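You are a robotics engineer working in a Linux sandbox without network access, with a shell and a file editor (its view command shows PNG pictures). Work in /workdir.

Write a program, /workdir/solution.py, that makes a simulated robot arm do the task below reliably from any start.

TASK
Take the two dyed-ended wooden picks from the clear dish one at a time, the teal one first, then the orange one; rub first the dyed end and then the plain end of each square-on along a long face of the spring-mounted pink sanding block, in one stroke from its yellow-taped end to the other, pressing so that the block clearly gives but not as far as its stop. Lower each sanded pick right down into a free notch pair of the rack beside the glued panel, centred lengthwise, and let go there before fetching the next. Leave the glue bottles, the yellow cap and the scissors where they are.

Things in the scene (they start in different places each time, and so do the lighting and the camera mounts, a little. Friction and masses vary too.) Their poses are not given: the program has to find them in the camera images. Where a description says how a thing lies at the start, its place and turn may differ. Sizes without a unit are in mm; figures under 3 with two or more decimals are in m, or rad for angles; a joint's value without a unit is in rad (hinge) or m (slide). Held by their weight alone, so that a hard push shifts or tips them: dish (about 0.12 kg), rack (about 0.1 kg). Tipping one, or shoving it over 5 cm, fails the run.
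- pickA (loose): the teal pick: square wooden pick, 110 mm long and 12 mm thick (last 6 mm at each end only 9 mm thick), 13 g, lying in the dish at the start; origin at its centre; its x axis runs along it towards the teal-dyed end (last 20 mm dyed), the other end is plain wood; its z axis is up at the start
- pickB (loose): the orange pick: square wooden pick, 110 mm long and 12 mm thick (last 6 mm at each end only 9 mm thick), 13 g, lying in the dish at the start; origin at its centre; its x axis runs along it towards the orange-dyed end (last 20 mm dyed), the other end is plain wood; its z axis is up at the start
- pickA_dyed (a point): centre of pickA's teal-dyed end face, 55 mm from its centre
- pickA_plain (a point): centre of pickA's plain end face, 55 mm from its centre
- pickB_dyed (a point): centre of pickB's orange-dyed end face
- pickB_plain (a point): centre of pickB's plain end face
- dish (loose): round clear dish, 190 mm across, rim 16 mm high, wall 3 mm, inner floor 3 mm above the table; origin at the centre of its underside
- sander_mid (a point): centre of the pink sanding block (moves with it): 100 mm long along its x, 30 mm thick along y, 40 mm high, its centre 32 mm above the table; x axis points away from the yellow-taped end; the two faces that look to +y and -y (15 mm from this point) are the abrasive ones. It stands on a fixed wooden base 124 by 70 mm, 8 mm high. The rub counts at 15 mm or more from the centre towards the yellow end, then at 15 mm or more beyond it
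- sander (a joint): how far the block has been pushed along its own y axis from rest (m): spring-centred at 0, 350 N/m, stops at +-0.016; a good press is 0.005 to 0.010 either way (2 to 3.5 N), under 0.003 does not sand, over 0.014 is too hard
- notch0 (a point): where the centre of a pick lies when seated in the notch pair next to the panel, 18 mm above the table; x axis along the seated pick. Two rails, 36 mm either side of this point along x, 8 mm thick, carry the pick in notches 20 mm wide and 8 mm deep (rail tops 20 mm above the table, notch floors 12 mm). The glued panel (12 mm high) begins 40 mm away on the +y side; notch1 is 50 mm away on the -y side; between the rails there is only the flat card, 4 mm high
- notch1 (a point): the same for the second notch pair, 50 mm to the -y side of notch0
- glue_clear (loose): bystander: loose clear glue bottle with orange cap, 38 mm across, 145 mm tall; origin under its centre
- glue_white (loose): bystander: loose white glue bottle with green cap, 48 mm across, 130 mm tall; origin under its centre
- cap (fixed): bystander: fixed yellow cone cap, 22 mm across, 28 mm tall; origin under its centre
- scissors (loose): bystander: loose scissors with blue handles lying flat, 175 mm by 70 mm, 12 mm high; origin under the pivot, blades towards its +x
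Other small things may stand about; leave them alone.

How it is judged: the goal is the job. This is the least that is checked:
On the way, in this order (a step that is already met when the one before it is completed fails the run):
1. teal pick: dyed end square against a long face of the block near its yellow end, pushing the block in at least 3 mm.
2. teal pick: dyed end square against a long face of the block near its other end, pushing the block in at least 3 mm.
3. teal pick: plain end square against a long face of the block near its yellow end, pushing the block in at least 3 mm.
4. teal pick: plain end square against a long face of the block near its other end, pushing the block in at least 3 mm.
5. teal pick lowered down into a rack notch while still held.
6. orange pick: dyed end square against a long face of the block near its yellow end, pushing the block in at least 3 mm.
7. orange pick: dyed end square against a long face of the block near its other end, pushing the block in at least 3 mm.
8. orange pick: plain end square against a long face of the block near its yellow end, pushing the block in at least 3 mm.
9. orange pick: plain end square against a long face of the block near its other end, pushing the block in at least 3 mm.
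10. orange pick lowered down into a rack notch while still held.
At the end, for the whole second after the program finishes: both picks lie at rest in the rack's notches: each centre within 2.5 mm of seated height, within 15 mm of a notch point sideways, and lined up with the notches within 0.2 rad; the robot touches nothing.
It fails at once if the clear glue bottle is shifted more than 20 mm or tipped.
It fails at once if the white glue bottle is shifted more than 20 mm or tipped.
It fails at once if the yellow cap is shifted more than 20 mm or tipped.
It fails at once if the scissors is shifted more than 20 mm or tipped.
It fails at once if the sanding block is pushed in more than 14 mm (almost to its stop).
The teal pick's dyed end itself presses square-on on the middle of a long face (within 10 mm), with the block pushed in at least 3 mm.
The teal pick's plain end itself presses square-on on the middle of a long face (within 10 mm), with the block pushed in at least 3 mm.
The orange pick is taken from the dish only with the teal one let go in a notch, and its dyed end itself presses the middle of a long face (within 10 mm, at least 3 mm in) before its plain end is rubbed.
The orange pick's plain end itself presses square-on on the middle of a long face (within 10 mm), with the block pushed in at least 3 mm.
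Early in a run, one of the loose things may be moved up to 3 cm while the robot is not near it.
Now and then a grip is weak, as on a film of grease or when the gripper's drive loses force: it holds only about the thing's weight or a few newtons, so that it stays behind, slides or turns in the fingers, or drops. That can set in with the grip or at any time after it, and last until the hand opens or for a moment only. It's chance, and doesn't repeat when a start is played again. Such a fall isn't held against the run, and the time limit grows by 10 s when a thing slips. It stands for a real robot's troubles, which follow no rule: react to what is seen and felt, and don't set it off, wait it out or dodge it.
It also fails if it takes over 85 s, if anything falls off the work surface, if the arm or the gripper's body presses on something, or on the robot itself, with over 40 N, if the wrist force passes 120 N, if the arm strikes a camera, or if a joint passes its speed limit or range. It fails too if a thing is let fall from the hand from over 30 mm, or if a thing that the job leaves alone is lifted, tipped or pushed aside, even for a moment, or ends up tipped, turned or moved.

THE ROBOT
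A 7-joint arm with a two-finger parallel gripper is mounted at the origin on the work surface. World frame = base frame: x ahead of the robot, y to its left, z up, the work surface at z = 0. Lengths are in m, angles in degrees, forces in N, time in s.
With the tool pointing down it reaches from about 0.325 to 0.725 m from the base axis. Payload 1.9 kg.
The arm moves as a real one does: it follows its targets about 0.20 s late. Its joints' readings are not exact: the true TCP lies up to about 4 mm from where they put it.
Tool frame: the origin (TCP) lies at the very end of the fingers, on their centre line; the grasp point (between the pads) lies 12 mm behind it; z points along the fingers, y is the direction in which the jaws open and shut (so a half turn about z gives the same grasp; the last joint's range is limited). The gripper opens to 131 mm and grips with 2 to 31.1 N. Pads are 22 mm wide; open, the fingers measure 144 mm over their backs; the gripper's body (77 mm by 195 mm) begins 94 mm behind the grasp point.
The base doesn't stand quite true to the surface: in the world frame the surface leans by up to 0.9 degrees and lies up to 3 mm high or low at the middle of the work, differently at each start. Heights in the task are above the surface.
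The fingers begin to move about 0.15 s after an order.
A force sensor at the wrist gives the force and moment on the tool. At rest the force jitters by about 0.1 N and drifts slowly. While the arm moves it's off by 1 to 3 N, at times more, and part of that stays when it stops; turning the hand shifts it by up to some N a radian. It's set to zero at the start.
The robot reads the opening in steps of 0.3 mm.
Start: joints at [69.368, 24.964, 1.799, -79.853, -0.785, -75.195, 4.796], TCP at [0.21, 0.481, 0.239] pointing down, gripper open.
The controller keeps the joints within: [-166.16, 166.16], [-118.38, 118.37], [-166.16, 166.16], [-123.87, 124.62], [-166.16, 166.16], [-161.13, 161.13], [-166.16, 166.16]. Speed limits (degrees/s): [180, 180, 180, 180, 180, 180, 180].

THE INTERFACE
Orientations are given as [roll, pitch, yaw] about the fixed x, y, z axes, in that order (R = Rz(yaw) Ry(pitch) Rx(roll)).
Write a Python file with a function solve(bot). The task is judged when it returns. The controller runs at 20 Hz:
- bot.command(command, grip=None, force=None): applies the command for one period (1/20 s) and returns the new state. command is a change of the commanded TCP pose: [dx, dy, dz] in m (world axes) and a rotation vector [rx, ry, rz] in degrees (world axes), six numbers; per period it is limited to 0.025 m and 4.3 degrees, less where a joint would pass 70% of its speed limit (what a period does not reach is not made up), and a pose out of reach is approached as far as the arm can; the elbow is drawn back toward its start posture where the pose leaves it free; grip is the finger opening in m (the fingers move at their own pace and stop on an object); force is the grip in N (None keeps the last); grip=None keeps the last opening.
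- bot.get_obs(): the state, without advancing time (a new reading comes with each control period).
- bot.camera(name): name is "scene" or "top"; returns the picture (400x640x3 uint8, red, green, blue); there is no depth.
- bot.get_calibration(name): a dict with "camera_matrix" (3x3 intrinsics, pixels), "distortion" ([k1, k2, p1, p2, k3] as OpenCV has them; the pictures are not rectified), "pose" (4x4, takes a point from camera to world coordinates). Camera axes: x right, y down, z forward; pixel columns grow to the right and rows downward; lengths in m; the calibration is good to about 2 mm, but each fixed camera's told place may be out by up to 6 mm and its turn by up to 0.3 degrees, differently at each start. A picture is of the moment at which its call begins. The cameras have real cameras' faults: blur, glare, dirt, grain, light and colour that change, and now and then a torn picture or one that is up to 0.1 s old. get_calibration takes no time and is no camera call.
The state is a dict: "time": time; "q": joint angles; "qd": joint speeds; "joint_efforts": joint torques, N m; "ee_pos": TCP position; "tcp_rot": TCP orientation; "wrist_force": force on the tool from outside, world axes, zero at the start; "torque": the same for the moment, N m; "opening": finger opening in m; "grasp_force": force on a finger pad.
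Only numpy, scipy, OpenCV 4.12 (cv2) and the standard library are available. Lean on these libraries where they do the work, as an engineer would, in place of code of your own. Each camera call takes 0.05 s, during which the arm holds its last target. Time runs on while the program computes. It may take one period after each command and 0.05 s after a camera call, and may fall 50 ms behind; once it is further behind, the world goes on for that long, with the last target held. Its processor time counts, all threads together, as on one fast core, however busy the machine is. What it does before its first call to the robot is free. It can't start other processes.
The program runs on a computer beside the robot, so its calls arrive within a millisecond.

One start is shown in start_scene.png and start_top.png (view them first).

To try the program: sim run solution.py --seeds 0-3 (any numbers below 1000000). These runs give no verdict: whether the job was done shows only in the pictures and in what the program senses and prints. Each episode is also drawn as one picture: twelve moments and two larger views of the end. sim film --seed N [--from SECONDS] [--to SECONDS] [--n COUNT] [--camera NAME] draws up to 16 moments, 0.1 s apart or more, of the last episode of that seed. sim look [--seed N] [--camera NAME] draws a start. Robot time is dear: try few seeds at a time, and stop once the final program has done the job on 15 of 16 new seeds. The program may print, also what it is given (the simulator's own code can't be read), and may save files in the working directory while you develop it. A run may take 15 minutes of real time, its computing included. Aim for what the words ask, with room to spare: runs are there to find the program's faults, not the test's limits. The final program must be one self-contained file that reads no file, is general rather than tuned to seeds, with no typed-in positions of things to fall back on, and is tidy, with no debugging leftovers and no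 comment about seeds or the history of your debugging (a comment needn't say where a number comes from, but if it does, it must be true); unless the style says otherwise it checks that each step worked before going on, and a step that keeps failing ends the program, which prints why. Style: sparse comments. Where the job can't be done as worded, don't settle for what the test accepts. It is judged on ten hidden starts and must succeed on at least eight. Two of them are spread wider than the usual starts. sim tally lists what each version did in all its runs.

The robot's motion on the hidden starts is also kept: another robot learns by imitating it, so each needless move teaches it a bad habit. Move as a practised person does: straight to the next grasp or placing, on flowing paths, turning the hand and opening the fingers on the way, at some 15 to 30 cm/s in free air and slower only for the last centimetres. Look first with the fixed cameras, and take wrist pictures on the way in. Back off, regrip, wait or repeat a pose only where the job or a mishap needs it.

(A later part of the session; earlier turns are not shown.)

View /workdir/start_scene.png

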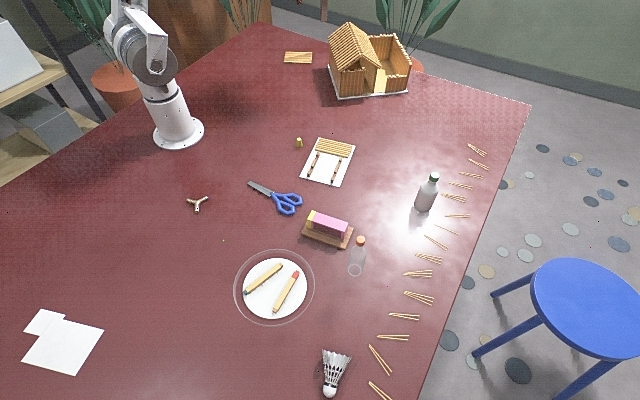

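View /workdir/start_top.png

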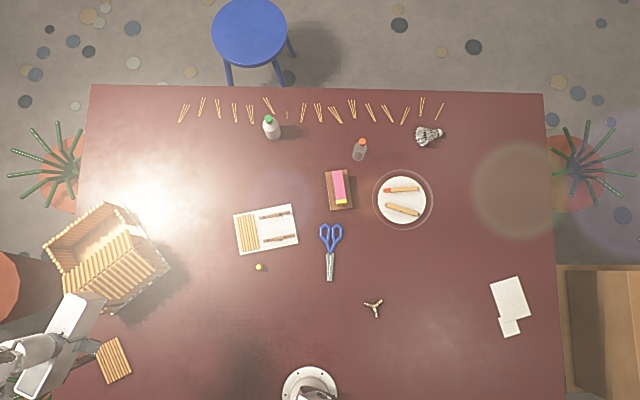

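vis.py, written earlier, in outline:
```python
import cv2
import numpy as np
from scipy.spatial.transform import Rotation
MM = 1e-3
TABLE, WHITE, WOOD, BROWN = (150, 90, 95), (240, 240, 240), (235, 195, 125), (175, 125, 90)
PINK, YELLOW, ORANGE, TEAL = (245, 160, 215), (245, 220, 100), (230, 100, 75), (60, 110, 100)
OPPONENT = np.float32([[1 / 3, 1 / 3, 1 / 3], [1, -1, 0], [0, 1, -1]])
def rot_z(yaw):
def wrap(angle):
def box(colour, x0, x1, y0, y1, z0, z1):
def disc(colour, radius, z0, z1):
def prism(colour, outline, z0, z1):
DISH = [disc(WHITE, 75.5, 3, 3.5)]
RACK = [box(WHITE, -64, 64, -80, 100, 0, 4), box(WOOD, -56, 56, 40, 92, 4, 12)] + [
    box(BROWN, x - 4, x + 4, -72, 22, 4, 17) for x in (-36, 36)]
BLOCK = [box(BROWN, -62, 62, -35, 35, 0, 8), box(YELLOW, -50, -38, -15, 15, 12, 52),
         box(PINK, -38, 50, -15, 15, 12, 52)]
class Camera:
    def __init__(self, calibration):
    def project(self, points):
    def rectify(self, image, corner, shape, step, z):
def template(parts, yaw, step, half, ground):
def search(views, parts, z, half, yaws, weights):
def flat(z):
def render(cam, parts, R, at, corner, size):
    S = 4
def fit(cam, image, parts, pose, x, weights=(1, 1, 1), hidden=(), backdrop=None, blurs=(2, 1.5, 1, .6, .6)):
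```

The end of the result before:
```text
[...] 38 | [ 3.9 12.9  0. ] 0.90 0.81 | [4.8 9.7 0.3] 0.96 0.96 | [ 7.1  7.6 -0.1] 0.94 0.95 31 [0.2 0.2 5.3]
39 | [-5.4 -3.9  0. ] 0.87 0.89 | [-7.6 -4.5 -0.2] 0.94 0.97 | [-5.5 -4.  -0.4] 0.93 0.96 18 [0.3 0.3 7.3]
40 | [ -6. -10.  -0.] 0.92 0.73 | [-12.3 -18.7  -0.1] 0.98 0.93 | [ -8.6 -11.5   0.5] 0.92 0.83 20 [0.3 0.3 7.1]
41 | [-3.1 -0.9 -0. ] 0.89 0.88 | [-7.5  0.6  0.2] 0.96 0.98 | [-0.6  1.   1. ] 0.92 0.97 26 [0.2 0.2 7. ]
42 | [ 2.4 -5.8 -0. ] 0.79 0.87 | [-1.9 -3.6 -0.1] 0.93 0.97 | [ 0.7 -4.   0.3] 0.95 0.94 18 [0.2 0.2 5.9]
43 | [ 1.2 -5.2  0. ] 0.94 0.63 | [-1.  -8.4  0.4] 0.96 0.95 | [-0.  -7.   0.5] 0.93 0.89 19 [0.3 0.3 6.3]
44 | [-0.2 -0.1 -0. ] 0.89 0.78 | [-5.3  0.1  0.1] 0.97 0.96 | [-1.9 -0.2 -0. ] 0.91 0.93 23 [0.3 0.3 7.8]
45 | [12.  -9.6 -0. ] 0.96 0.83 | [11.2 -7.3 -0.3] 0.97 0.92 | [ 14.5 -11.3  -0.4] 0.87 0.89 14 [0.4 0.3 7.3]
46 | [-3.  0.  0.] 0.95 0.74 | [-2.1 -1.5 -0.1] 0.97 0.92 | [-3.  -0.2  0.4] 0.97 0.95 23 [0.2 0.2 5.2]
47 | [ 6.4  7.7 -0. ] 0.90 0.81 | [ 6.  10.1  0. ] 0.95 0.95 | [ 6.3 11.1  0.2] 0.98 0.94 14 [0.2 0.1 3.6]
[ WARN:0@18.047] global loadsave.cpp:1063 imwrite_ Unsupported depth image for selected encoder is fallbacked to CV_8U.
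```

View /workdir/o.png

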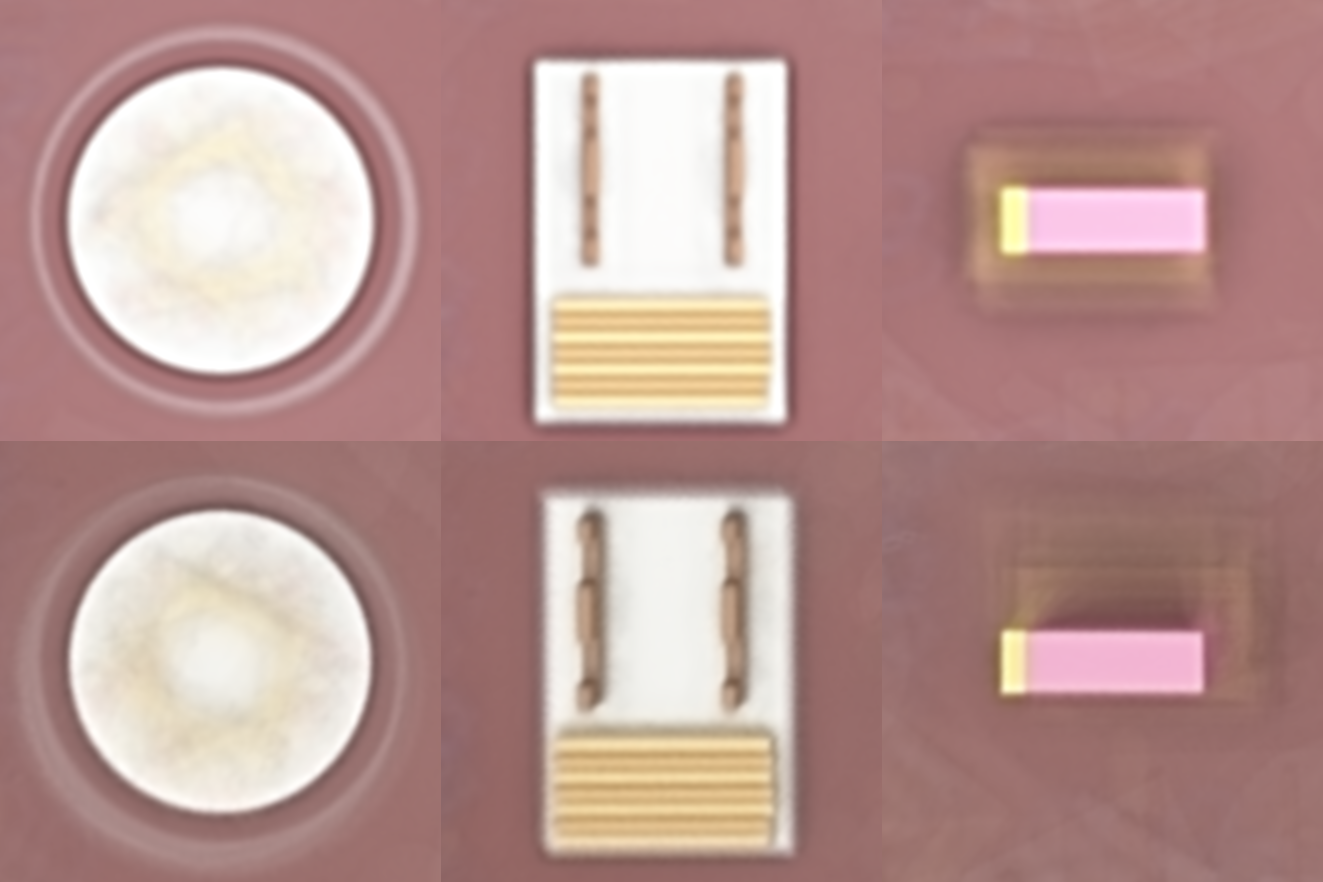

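```bash
cd /workdir; cat > t3.py <<'E'
from vis import *
import pickle,time
np.set_printoptions(precision=2,suppress=True,linewidth=200)
co=pickle.load(open('coarse.pk','rb'))
def rack(p):
    cx,c0,c1,px,p0,p1,ph,e,yc=p
    return [box(WHITE,-cx,cx,c0,c1,3.5,4),box(WOOD,-px,px,p0,p1,4,ph)]+[box(BROWN,x-4,x+4,yc+a,yc+b,4,h) for x in(-36,36) for a,b,h in((-e,e,12),(-e,-35,20),(-15,15,20),(35,e,20))]
V=[]
for s in (2,3,4,7,8,10,12,13,15,19,23,28,31,34):
    d=pickle.load(open(f'data/s{s}.pk','rb'))
    for n in('top','scene'):
        c=Camera(d[n][0]);im=cv2.transform(np.float32(np.median(d[n][1],0)),OPPONENT)
        V.append([c,im,fit(c,im,RACK,flat(0),co[s][1][1],blurs=(2.5,2,1.5,1,.6,.6))[0]])
def cost(p,upd=False):
    t=0
    for v in V:
        x,_,q=fit(v[0],v[1],rack(p),flat(0),v[2],blurs=(.6,.6));t+=np.log(1-q)
        if upd:v[2]=x
    return t/len(V)
p=np.array([63,-80,101,55,38,94,12,48,-25.])
for it in range(4):
    c0=cost(p,True);print(p,c0)
    for i in range(8):
        d=np.eye(9)[i]*1.;a,b=cost(p-d),cost(p+d);c0=cost(p)
        p+=d*np.clip((a-b)/(2*max(a+b-2*c0,1e-4)),-1.5,1.5)
print(p)
E
cat > t4.py <<'E'
from vis import *
import pickle
log,pics,cal=pickle.load(open('exp1.pk','rb'))
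t=[]
for n,o,im in [pics[i] for i in (2,6,12,20,22,3,7,13,21,23)]:
    c=Camera(cal[n]);R=Rotation.from_euler('xyz',o['tcp_rot'],degrees=True).as_matrix()@np.diag([1,-1,-1])
    u=c.project(o['ee_pos']+[0,0,.12]).astype(int)-65
    im=cv2.copyMakeBorder(im,0,50,0,0,0)[u[1]:u[1]+130,u[0]:u[0]+130];im=cv2.resize(im,None,fx=5,fy=5,interpolation=cv2.INTER_CUBIC)
    v=box(0,-22,22,-97.5,97.5,115,185)[1]@R.T+o['ee_pos'];p=np.int32((c.project(v)-u+.5)*5)
    cv2.polylines(im,[p[:4],p[4:]],True,(0,255,0))
    cv2.circle(im,np.int32((c.project(o['ee_pos'])-u+.5)*5),3,(0,255,255))
    t.append(im)
cv2.imwrite('o.png',np.vstack([np.hstack(t[i:i+3]) for i in (0,3,6)])[...,::-1])
E
export OMP_NUM_THREADS=1; python3 t4.py;python3 t3.py
```

View /workdir/o.png

```text
[ 63. -80. 101.  55.  38.  94.  12.  48. -25.] -3.347531099287486
[ 62.45 -79.86 100.76  53.5   38.95  92.5   10.5   46.62 -25.  ] -3.3938408305971186
[ 62.41 -78.36 101.07  53.61  39.44  92.61  10.48  46.72 -25.  ] -3.376542495494615
[ 62.58 -79.86 100.66  53.98  39.35  92.83  10.19  47.71 -25.  ] -3.4034976279942764
[ 62.48 -78.36 102.16  54.12  40.85  93.37  10.14  46.65 -25.  ]
```

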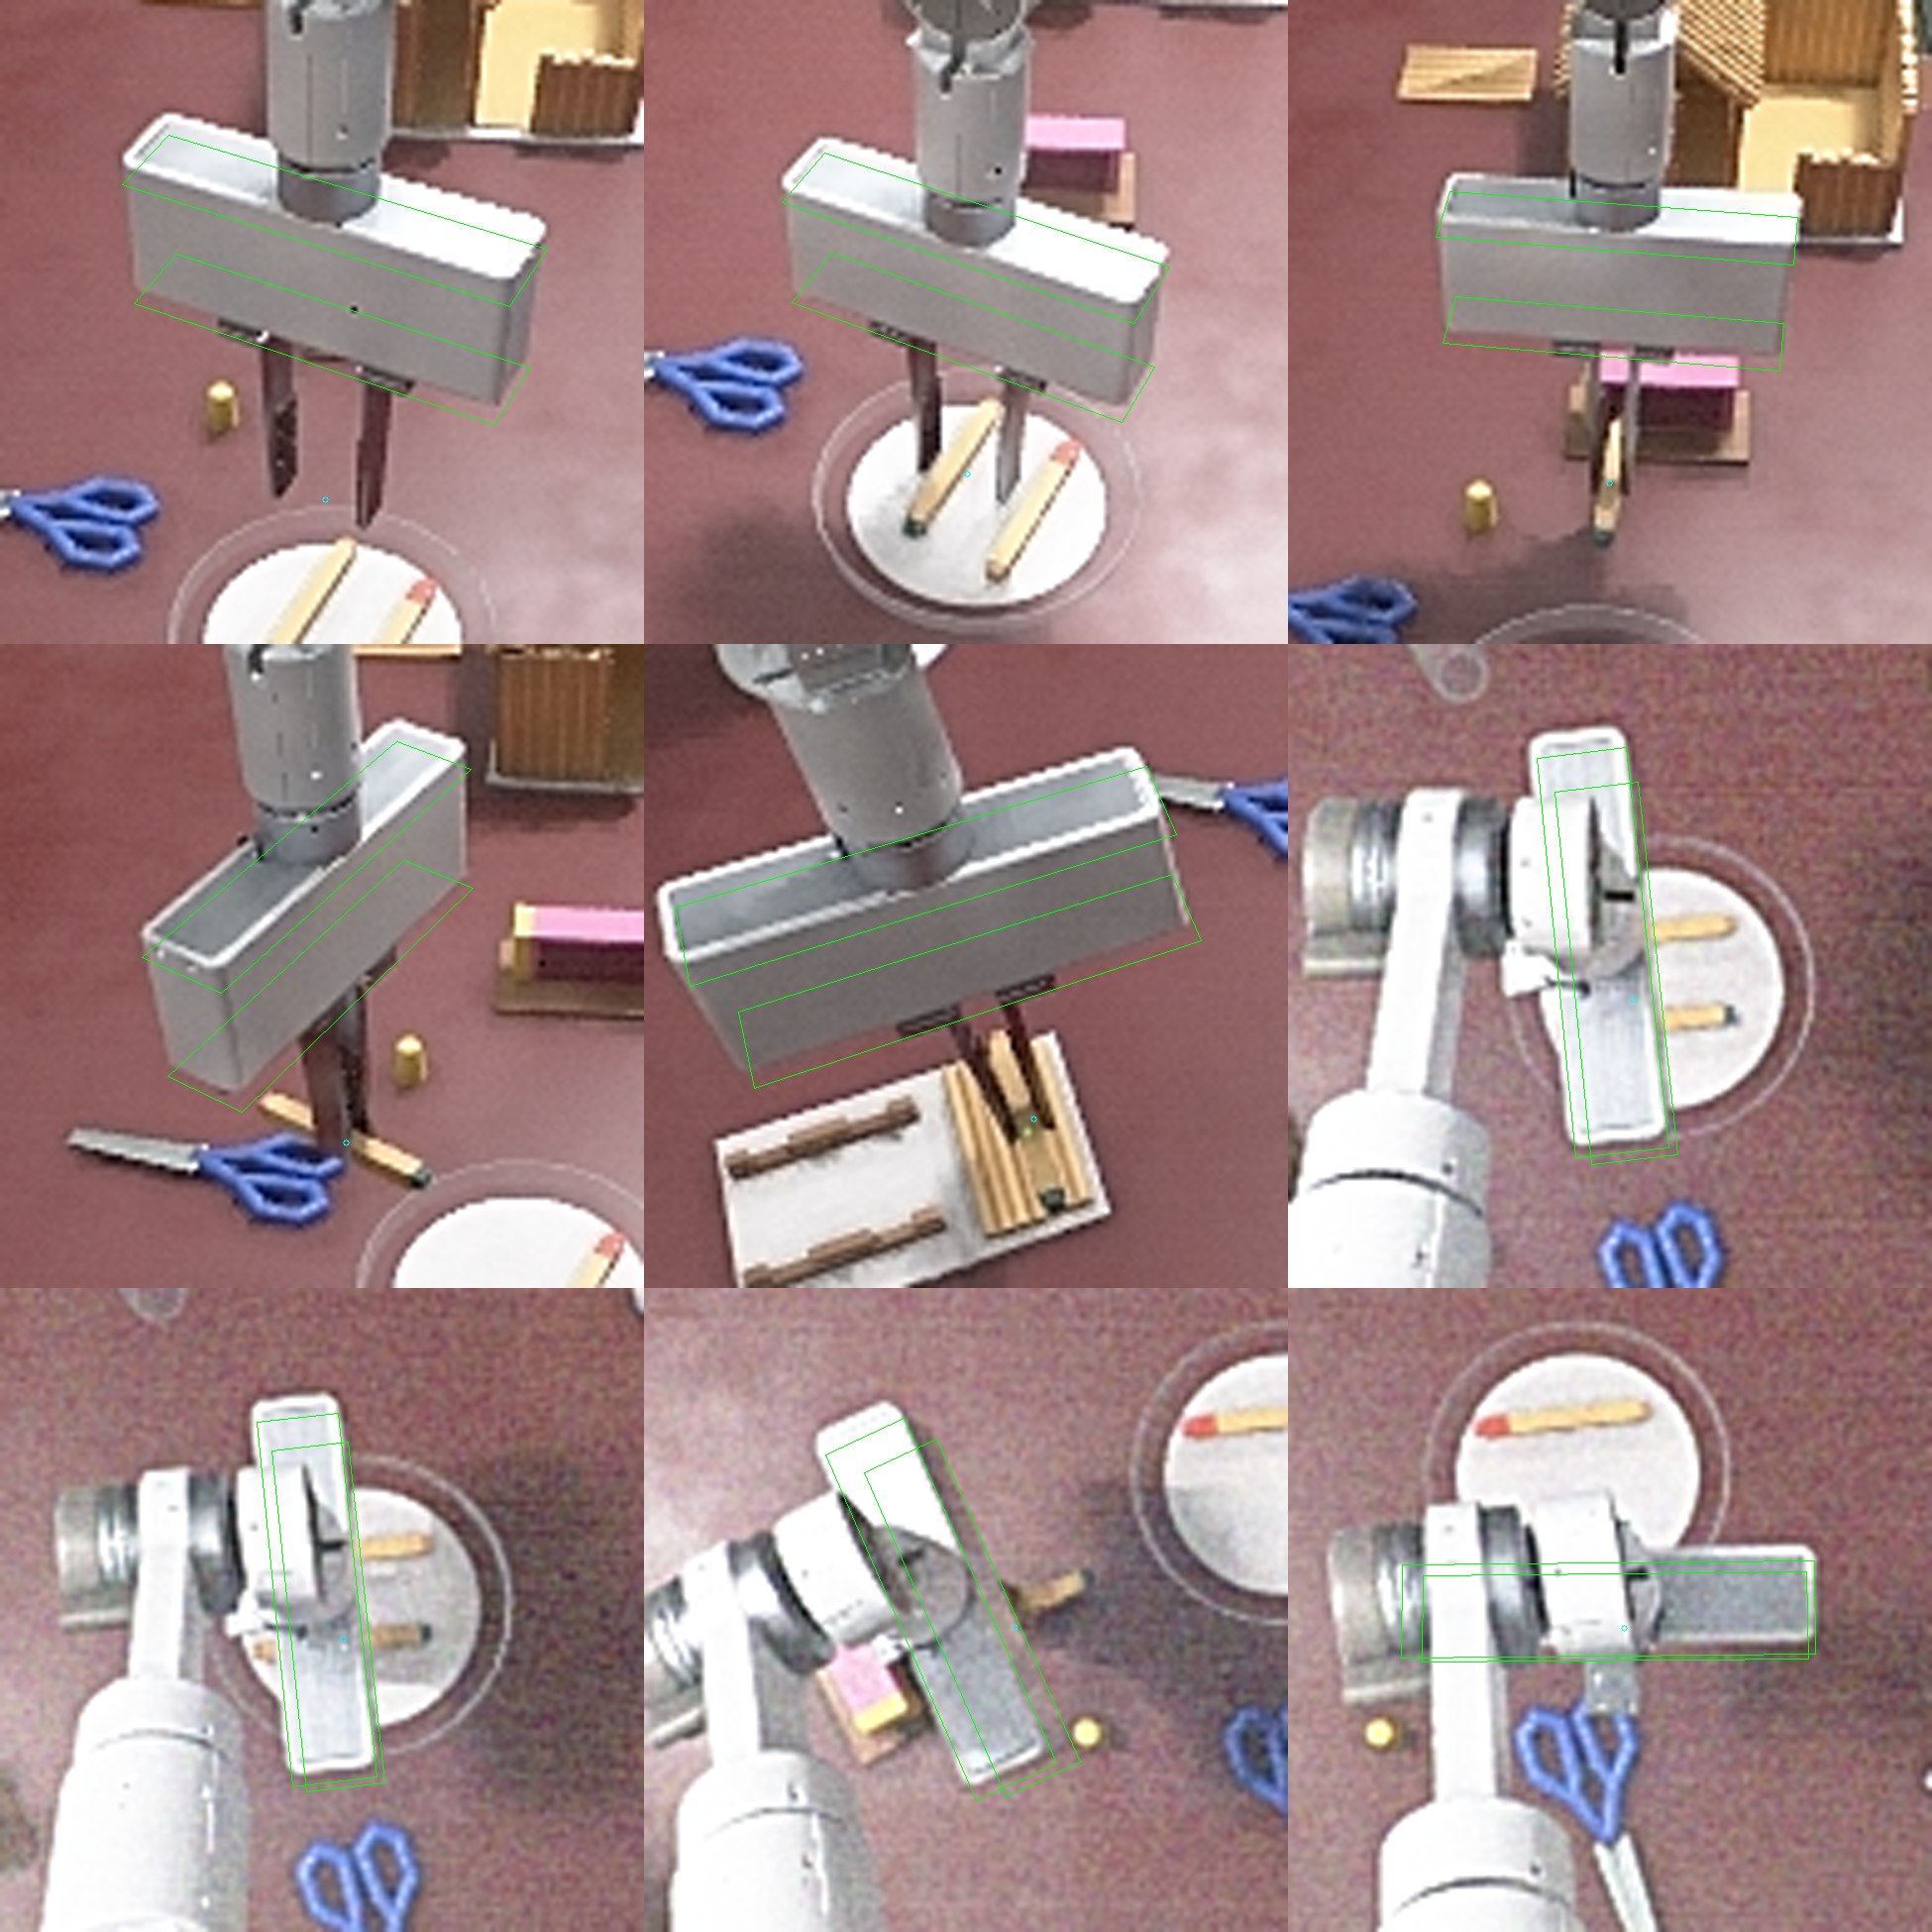

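```bash
cd /workdir; cat > t5.py <<'E'
import pickle,numpy as np
from scipy.optimize import least_squares
from scipy.spatial.transform import Rotation as Ro
np.set_printoptions(precision=4,suppress=True,linewidth=200)
log,pics,cal=pickle.load(open('exp1.pk','rb'))
q=np.radians([l['q'] for l in log]);P=np.array([l['ee_pos'] for l in log])
print(np.degrees(q[::40]));print(np.array([l['tcp_rot'] for l in log])[::40])
rz=lambda a:Ro.from_rotvec(np.outer(a,[0,0,1]));ry=lambda a:Ro.from_rotvec(np.outer(a,[0,1,0]))
R2=rz(q[:,0])*ry(q[:,1]);R3=R2*rz(q[:,2]);R4=R3*ry(-q[:,3]);R5=R4*rz(q[:,4]);R6=R5*ry(-q[:,5])
cols=[np.tile([0,0,1.],(len(q),1)),R2.apply([0,0,1]),R3.apply([1,0,0]),R4.apply([0,0,1]),R4.apply([1,0,0]),R6.apply([1,0,0]),R6.apply([0,0,1])]
A=np.stack([c.ravel() for c in cols],1);x=np.linalg.lstsq(A,P.ravel(),rcond=None)[0];print(x,np.std(A@x-P.ravel()),R6.apply([0,0,1])[::100])
# lag
C=np.array([l['cmd'] for l in log]);i=np.arange(20,len(C));K=np.stack([(C[i-k]).ravel() for k in range(14)],1)
y=(P[i]-[.0022,.0018,.0022]).ravel();k=np.linalg.solve(K.T@K+1e-6*np.eye(14),K.T@y);print(k,np.std(K@k-y))
E
python3 t5.py
cat > t6.py <<'E'
from vis import *
import pickle,time
co=pickle.load(open('coarse.pk','rb'));rows=[]
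for s in range(48):
    d=pickle.load(open(f'data/s{s}.pk','rb'))
    x0={0:[.508,.01,0],9:[.455,.18,0]}.get(s,co[s][0][1]);t=[]
    for n in('top','scene'):
        c=Camera(d[n][0]);raw=np.float32(np.mean(d[n][1][:3],0));im=cv2.transform(raw,OPPONENT)
        x=fit(c,im,DISH,flat(0),x0,blurs=(2.5,2,1.5,1,.6,.6))[0]
        t.append(c.rectify(raw,x[:2]-.08,(160,160),MM,.013))
    rows.append(np.hstack(t))
cv2.imwrite('o.png',np.uint8(np.vstack([np.hstack(rows[i:i+6]) for i in range(0,48,6)])[...,::-1]))
E
python3 t6.py
```

View /workdir/o.png

```text
[[  69.3782   24.9642    1.8857  -80.2065   -0.6772  -75.1946    4.7969]
 [  43.844    19.435   -16.1809  -89.6515    5.396   -71.4099   27.3969]
 [  20.2974   39.8795  -18.3374  -83.8612   13.2088  -58.6719   82.7935]
 [  14.1632   43.0155   -8.0818  -90.0445    6.9864  -47.4924   87.5646]
 [  11.4766   43.3136   -3.8143  -91.7694    3.1816  -45.1662   90.5167]
 [  10.3918   36.435    -2.1272  -89.5534    1.1191  -54.1849   92.0931]
 [  26.8312   34.7295    1.2843  -99.3796   -1.5147  -46.0865   94.0241]
 [  30.6342   36.381    -0.3585  -99.4628   -0.2763  -44.3197   95.6145]
 [  29.5396   41.7328    0.9922  -88.3556   -1.2803  -50.0763   96.1678]
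 [  26.4413   41.7838    1.3494  -88.1399   -1.5961  -50.2973   92.5918]
 [   0.334    23.5118    6.289  -107.0841   -3.4952  -49.2265    8.4646]]
[[-179.8879    0.3626   66.4688]
 [ 179.9628   -0.358    -0.5541]
 [ 179.7395   -0.381   -83.7758]
 [ 179.9603   -0.361   -84.0672]
 [ 179.8761   -0.3662  -84.0674]
 [ 179.868    -0.3625  -84.0704]
 [ 179.84     -0.3682  -65.0832]
 [ 179.8764   -0.4192  -65.0708]
 [ 179.8773   -0.3343  -65.0635]
 [ 179.807    -0.3342  -64.1201]
 [ 179.8977   -0.3694   -0.0916]]
[ 5.9932  0.498  -0.0813  0.3778  0.0091 -0.0095  6.1289] 0.012595672614726636 [[-0.0043 -0.005  -1.    ]
 [-0.0027 -0.0069 -1.    ]
 [-0.0016 -0.0065 -1.    ]
 [ 0.0009 -0.0068 -1.    ]
 [ 0.0064 -0.0018 -1.    ]]
[-0.1021  0.1921  0.1975  0.2228  0.2392  0.1633  0.0561  0.0019  0.0019  0.0108  0.0071 -0.0097 -0.0126  0.032 ] 0.0005092515504588062
```

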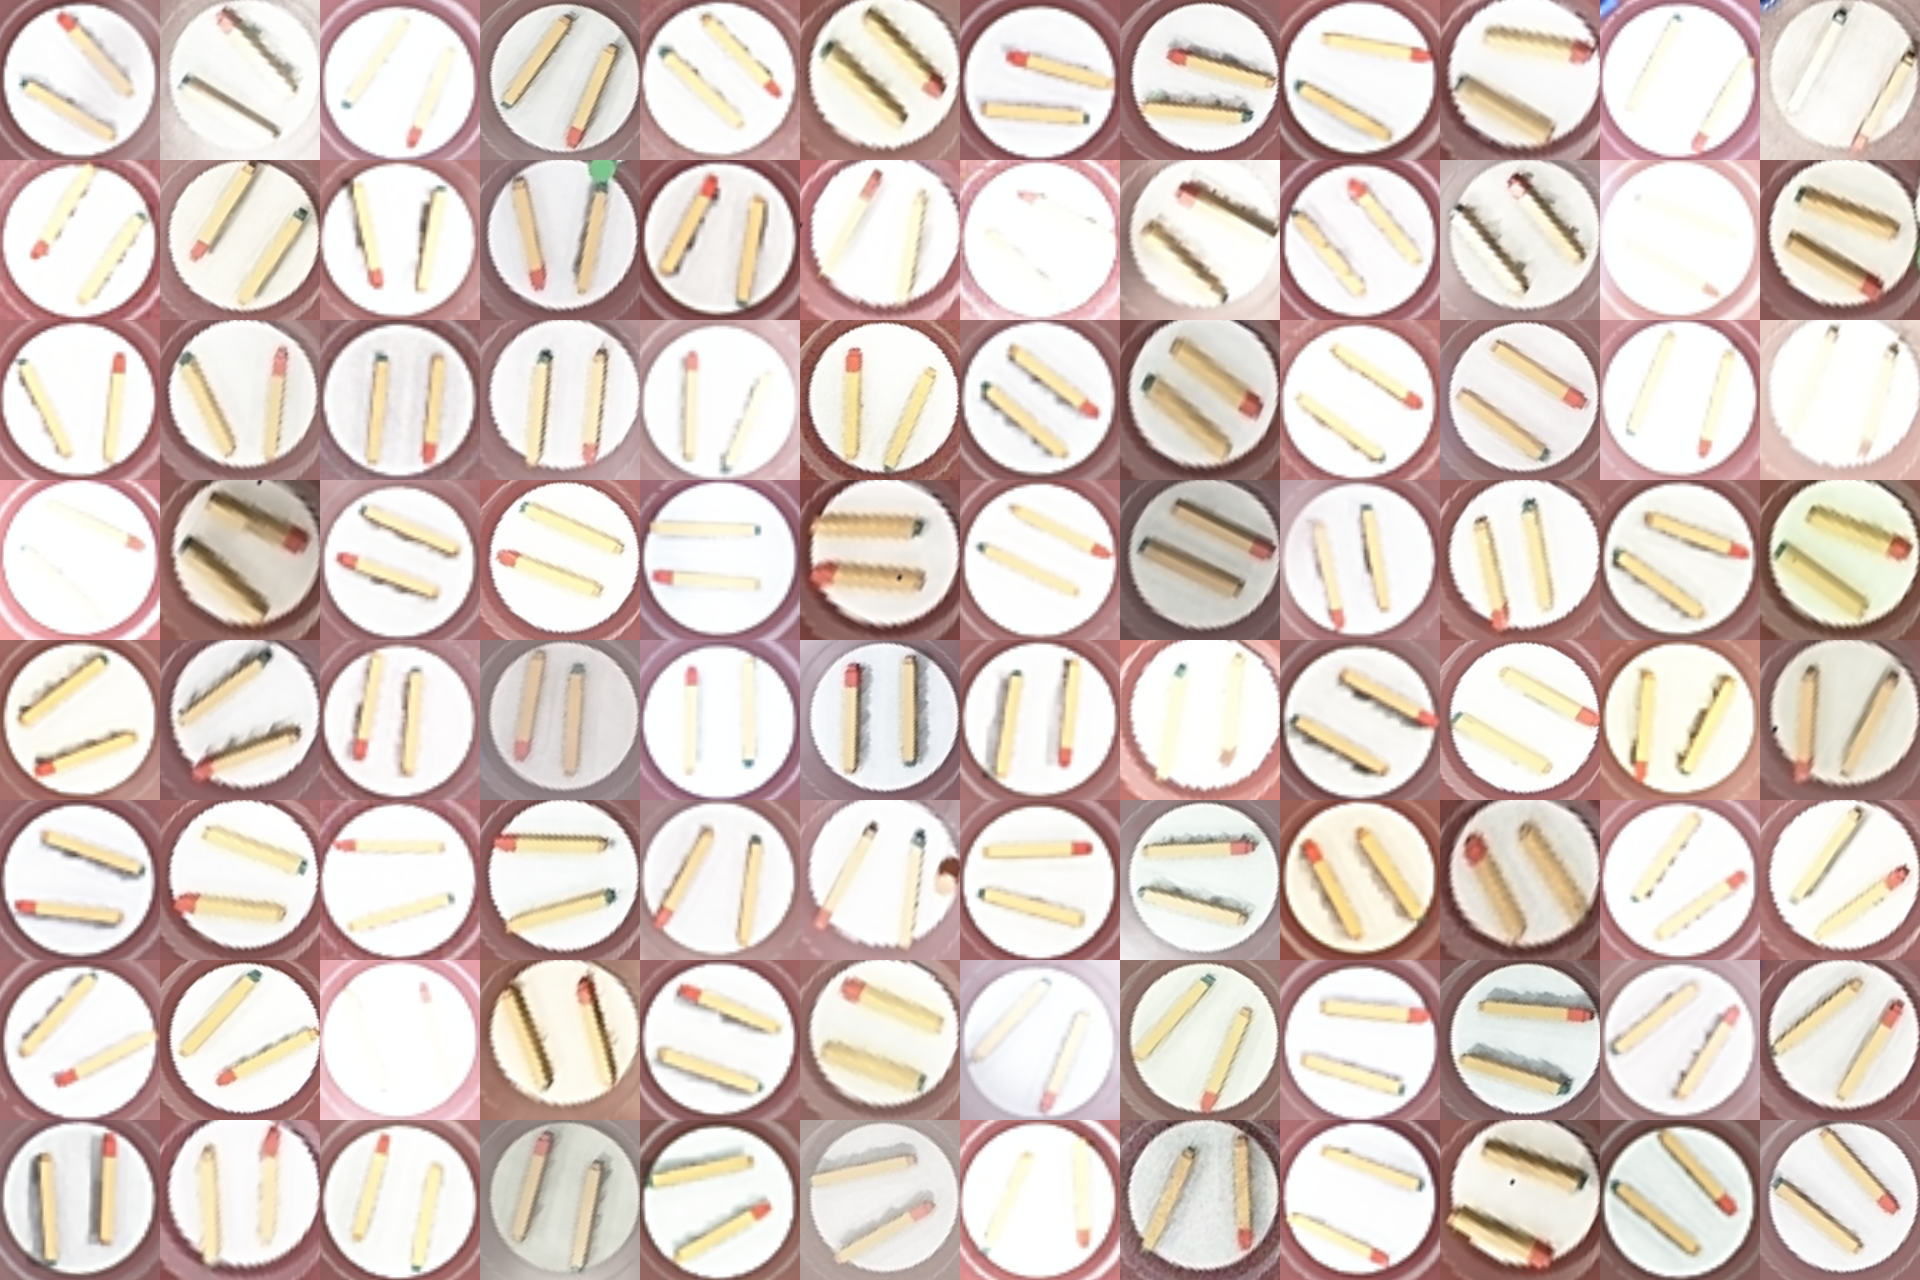

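```bash
cd /workdir; cat > t5.py <<'E'
import pickle,numpy as np,itertools
from scipy.spatial.transform import Rotation as Ro
np.set_printoptions(precision=4,suppress=True,linewidth=200)
log,pics,cal=pickle.load(open('exp1.pk','rb'))
q=np.radians([l['q'] for l in log]);P=np.array([l['ee_pos'] for l in log])
rz=lambda a:Ro.from_rotvec(np.outer(a,[0,0,1]));ry=lambda a:Ro.from_rotvec(np.outer(a,[0,1,0]))
for a,b in itertools.product((1,-1),(1,-1)):
  R1=rz(q[:,0]);R2=R1*ry(q[:,1]);R3=R2*rz(a*q[:,2]);R4=R3*ry(-q[:,3]);R5=R4*rz(b*q[:,4]);R6=R5*ry(-q[:,5])
  cols=[np.tile([0,0,1.],(len(q),1)),R1.apply([1,0,0]),R1.apply([0,1,0]),R2.apply([0,0,1]),R3.apply([1,0,0]),R3.apply([0,1,0]),R4.apply([0,0,1]),R4.apply([1,0,0]),R5.apply([0,1,0]),R6.apply([1,0,0]),R6.apply([0,0,1])]
  A=np.stack([c.ravel() for c in cols],1);x=np.linalg.lstsq(A,P.ravel(),rcond=None)[0];print(a,b,x,np.std(A@x-P.ravel()))
E
python3 t5.py
```

```text
1 1 [ 0.2818 -0.      0.083   0.4262  0.     -0.0745  0.3527  0.     -0.0467 -0.      0.3386] 4.000676388637914e-16
1 -1 [-0.0571  0.0001  0.0821  0.4176  0.0054 -0.1697  0.3503 -0.0039  0.0478  0.0004 -0.0059] 0.0005580074068422106
-1 1 [-0.4812  0.4508 -0.2568  0.4489  0.0073  0.3266  0.3456  0.0072 -0.1097  0.4624 -0.4107] 0.005828462823882938
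-1 -1 [-0.0034  0.5476 -0.2389  0.4514  0.0028  0.0833  0.3452  0.0104  0.1132  0.5546  0.0696] 0.0053046551862432475
```

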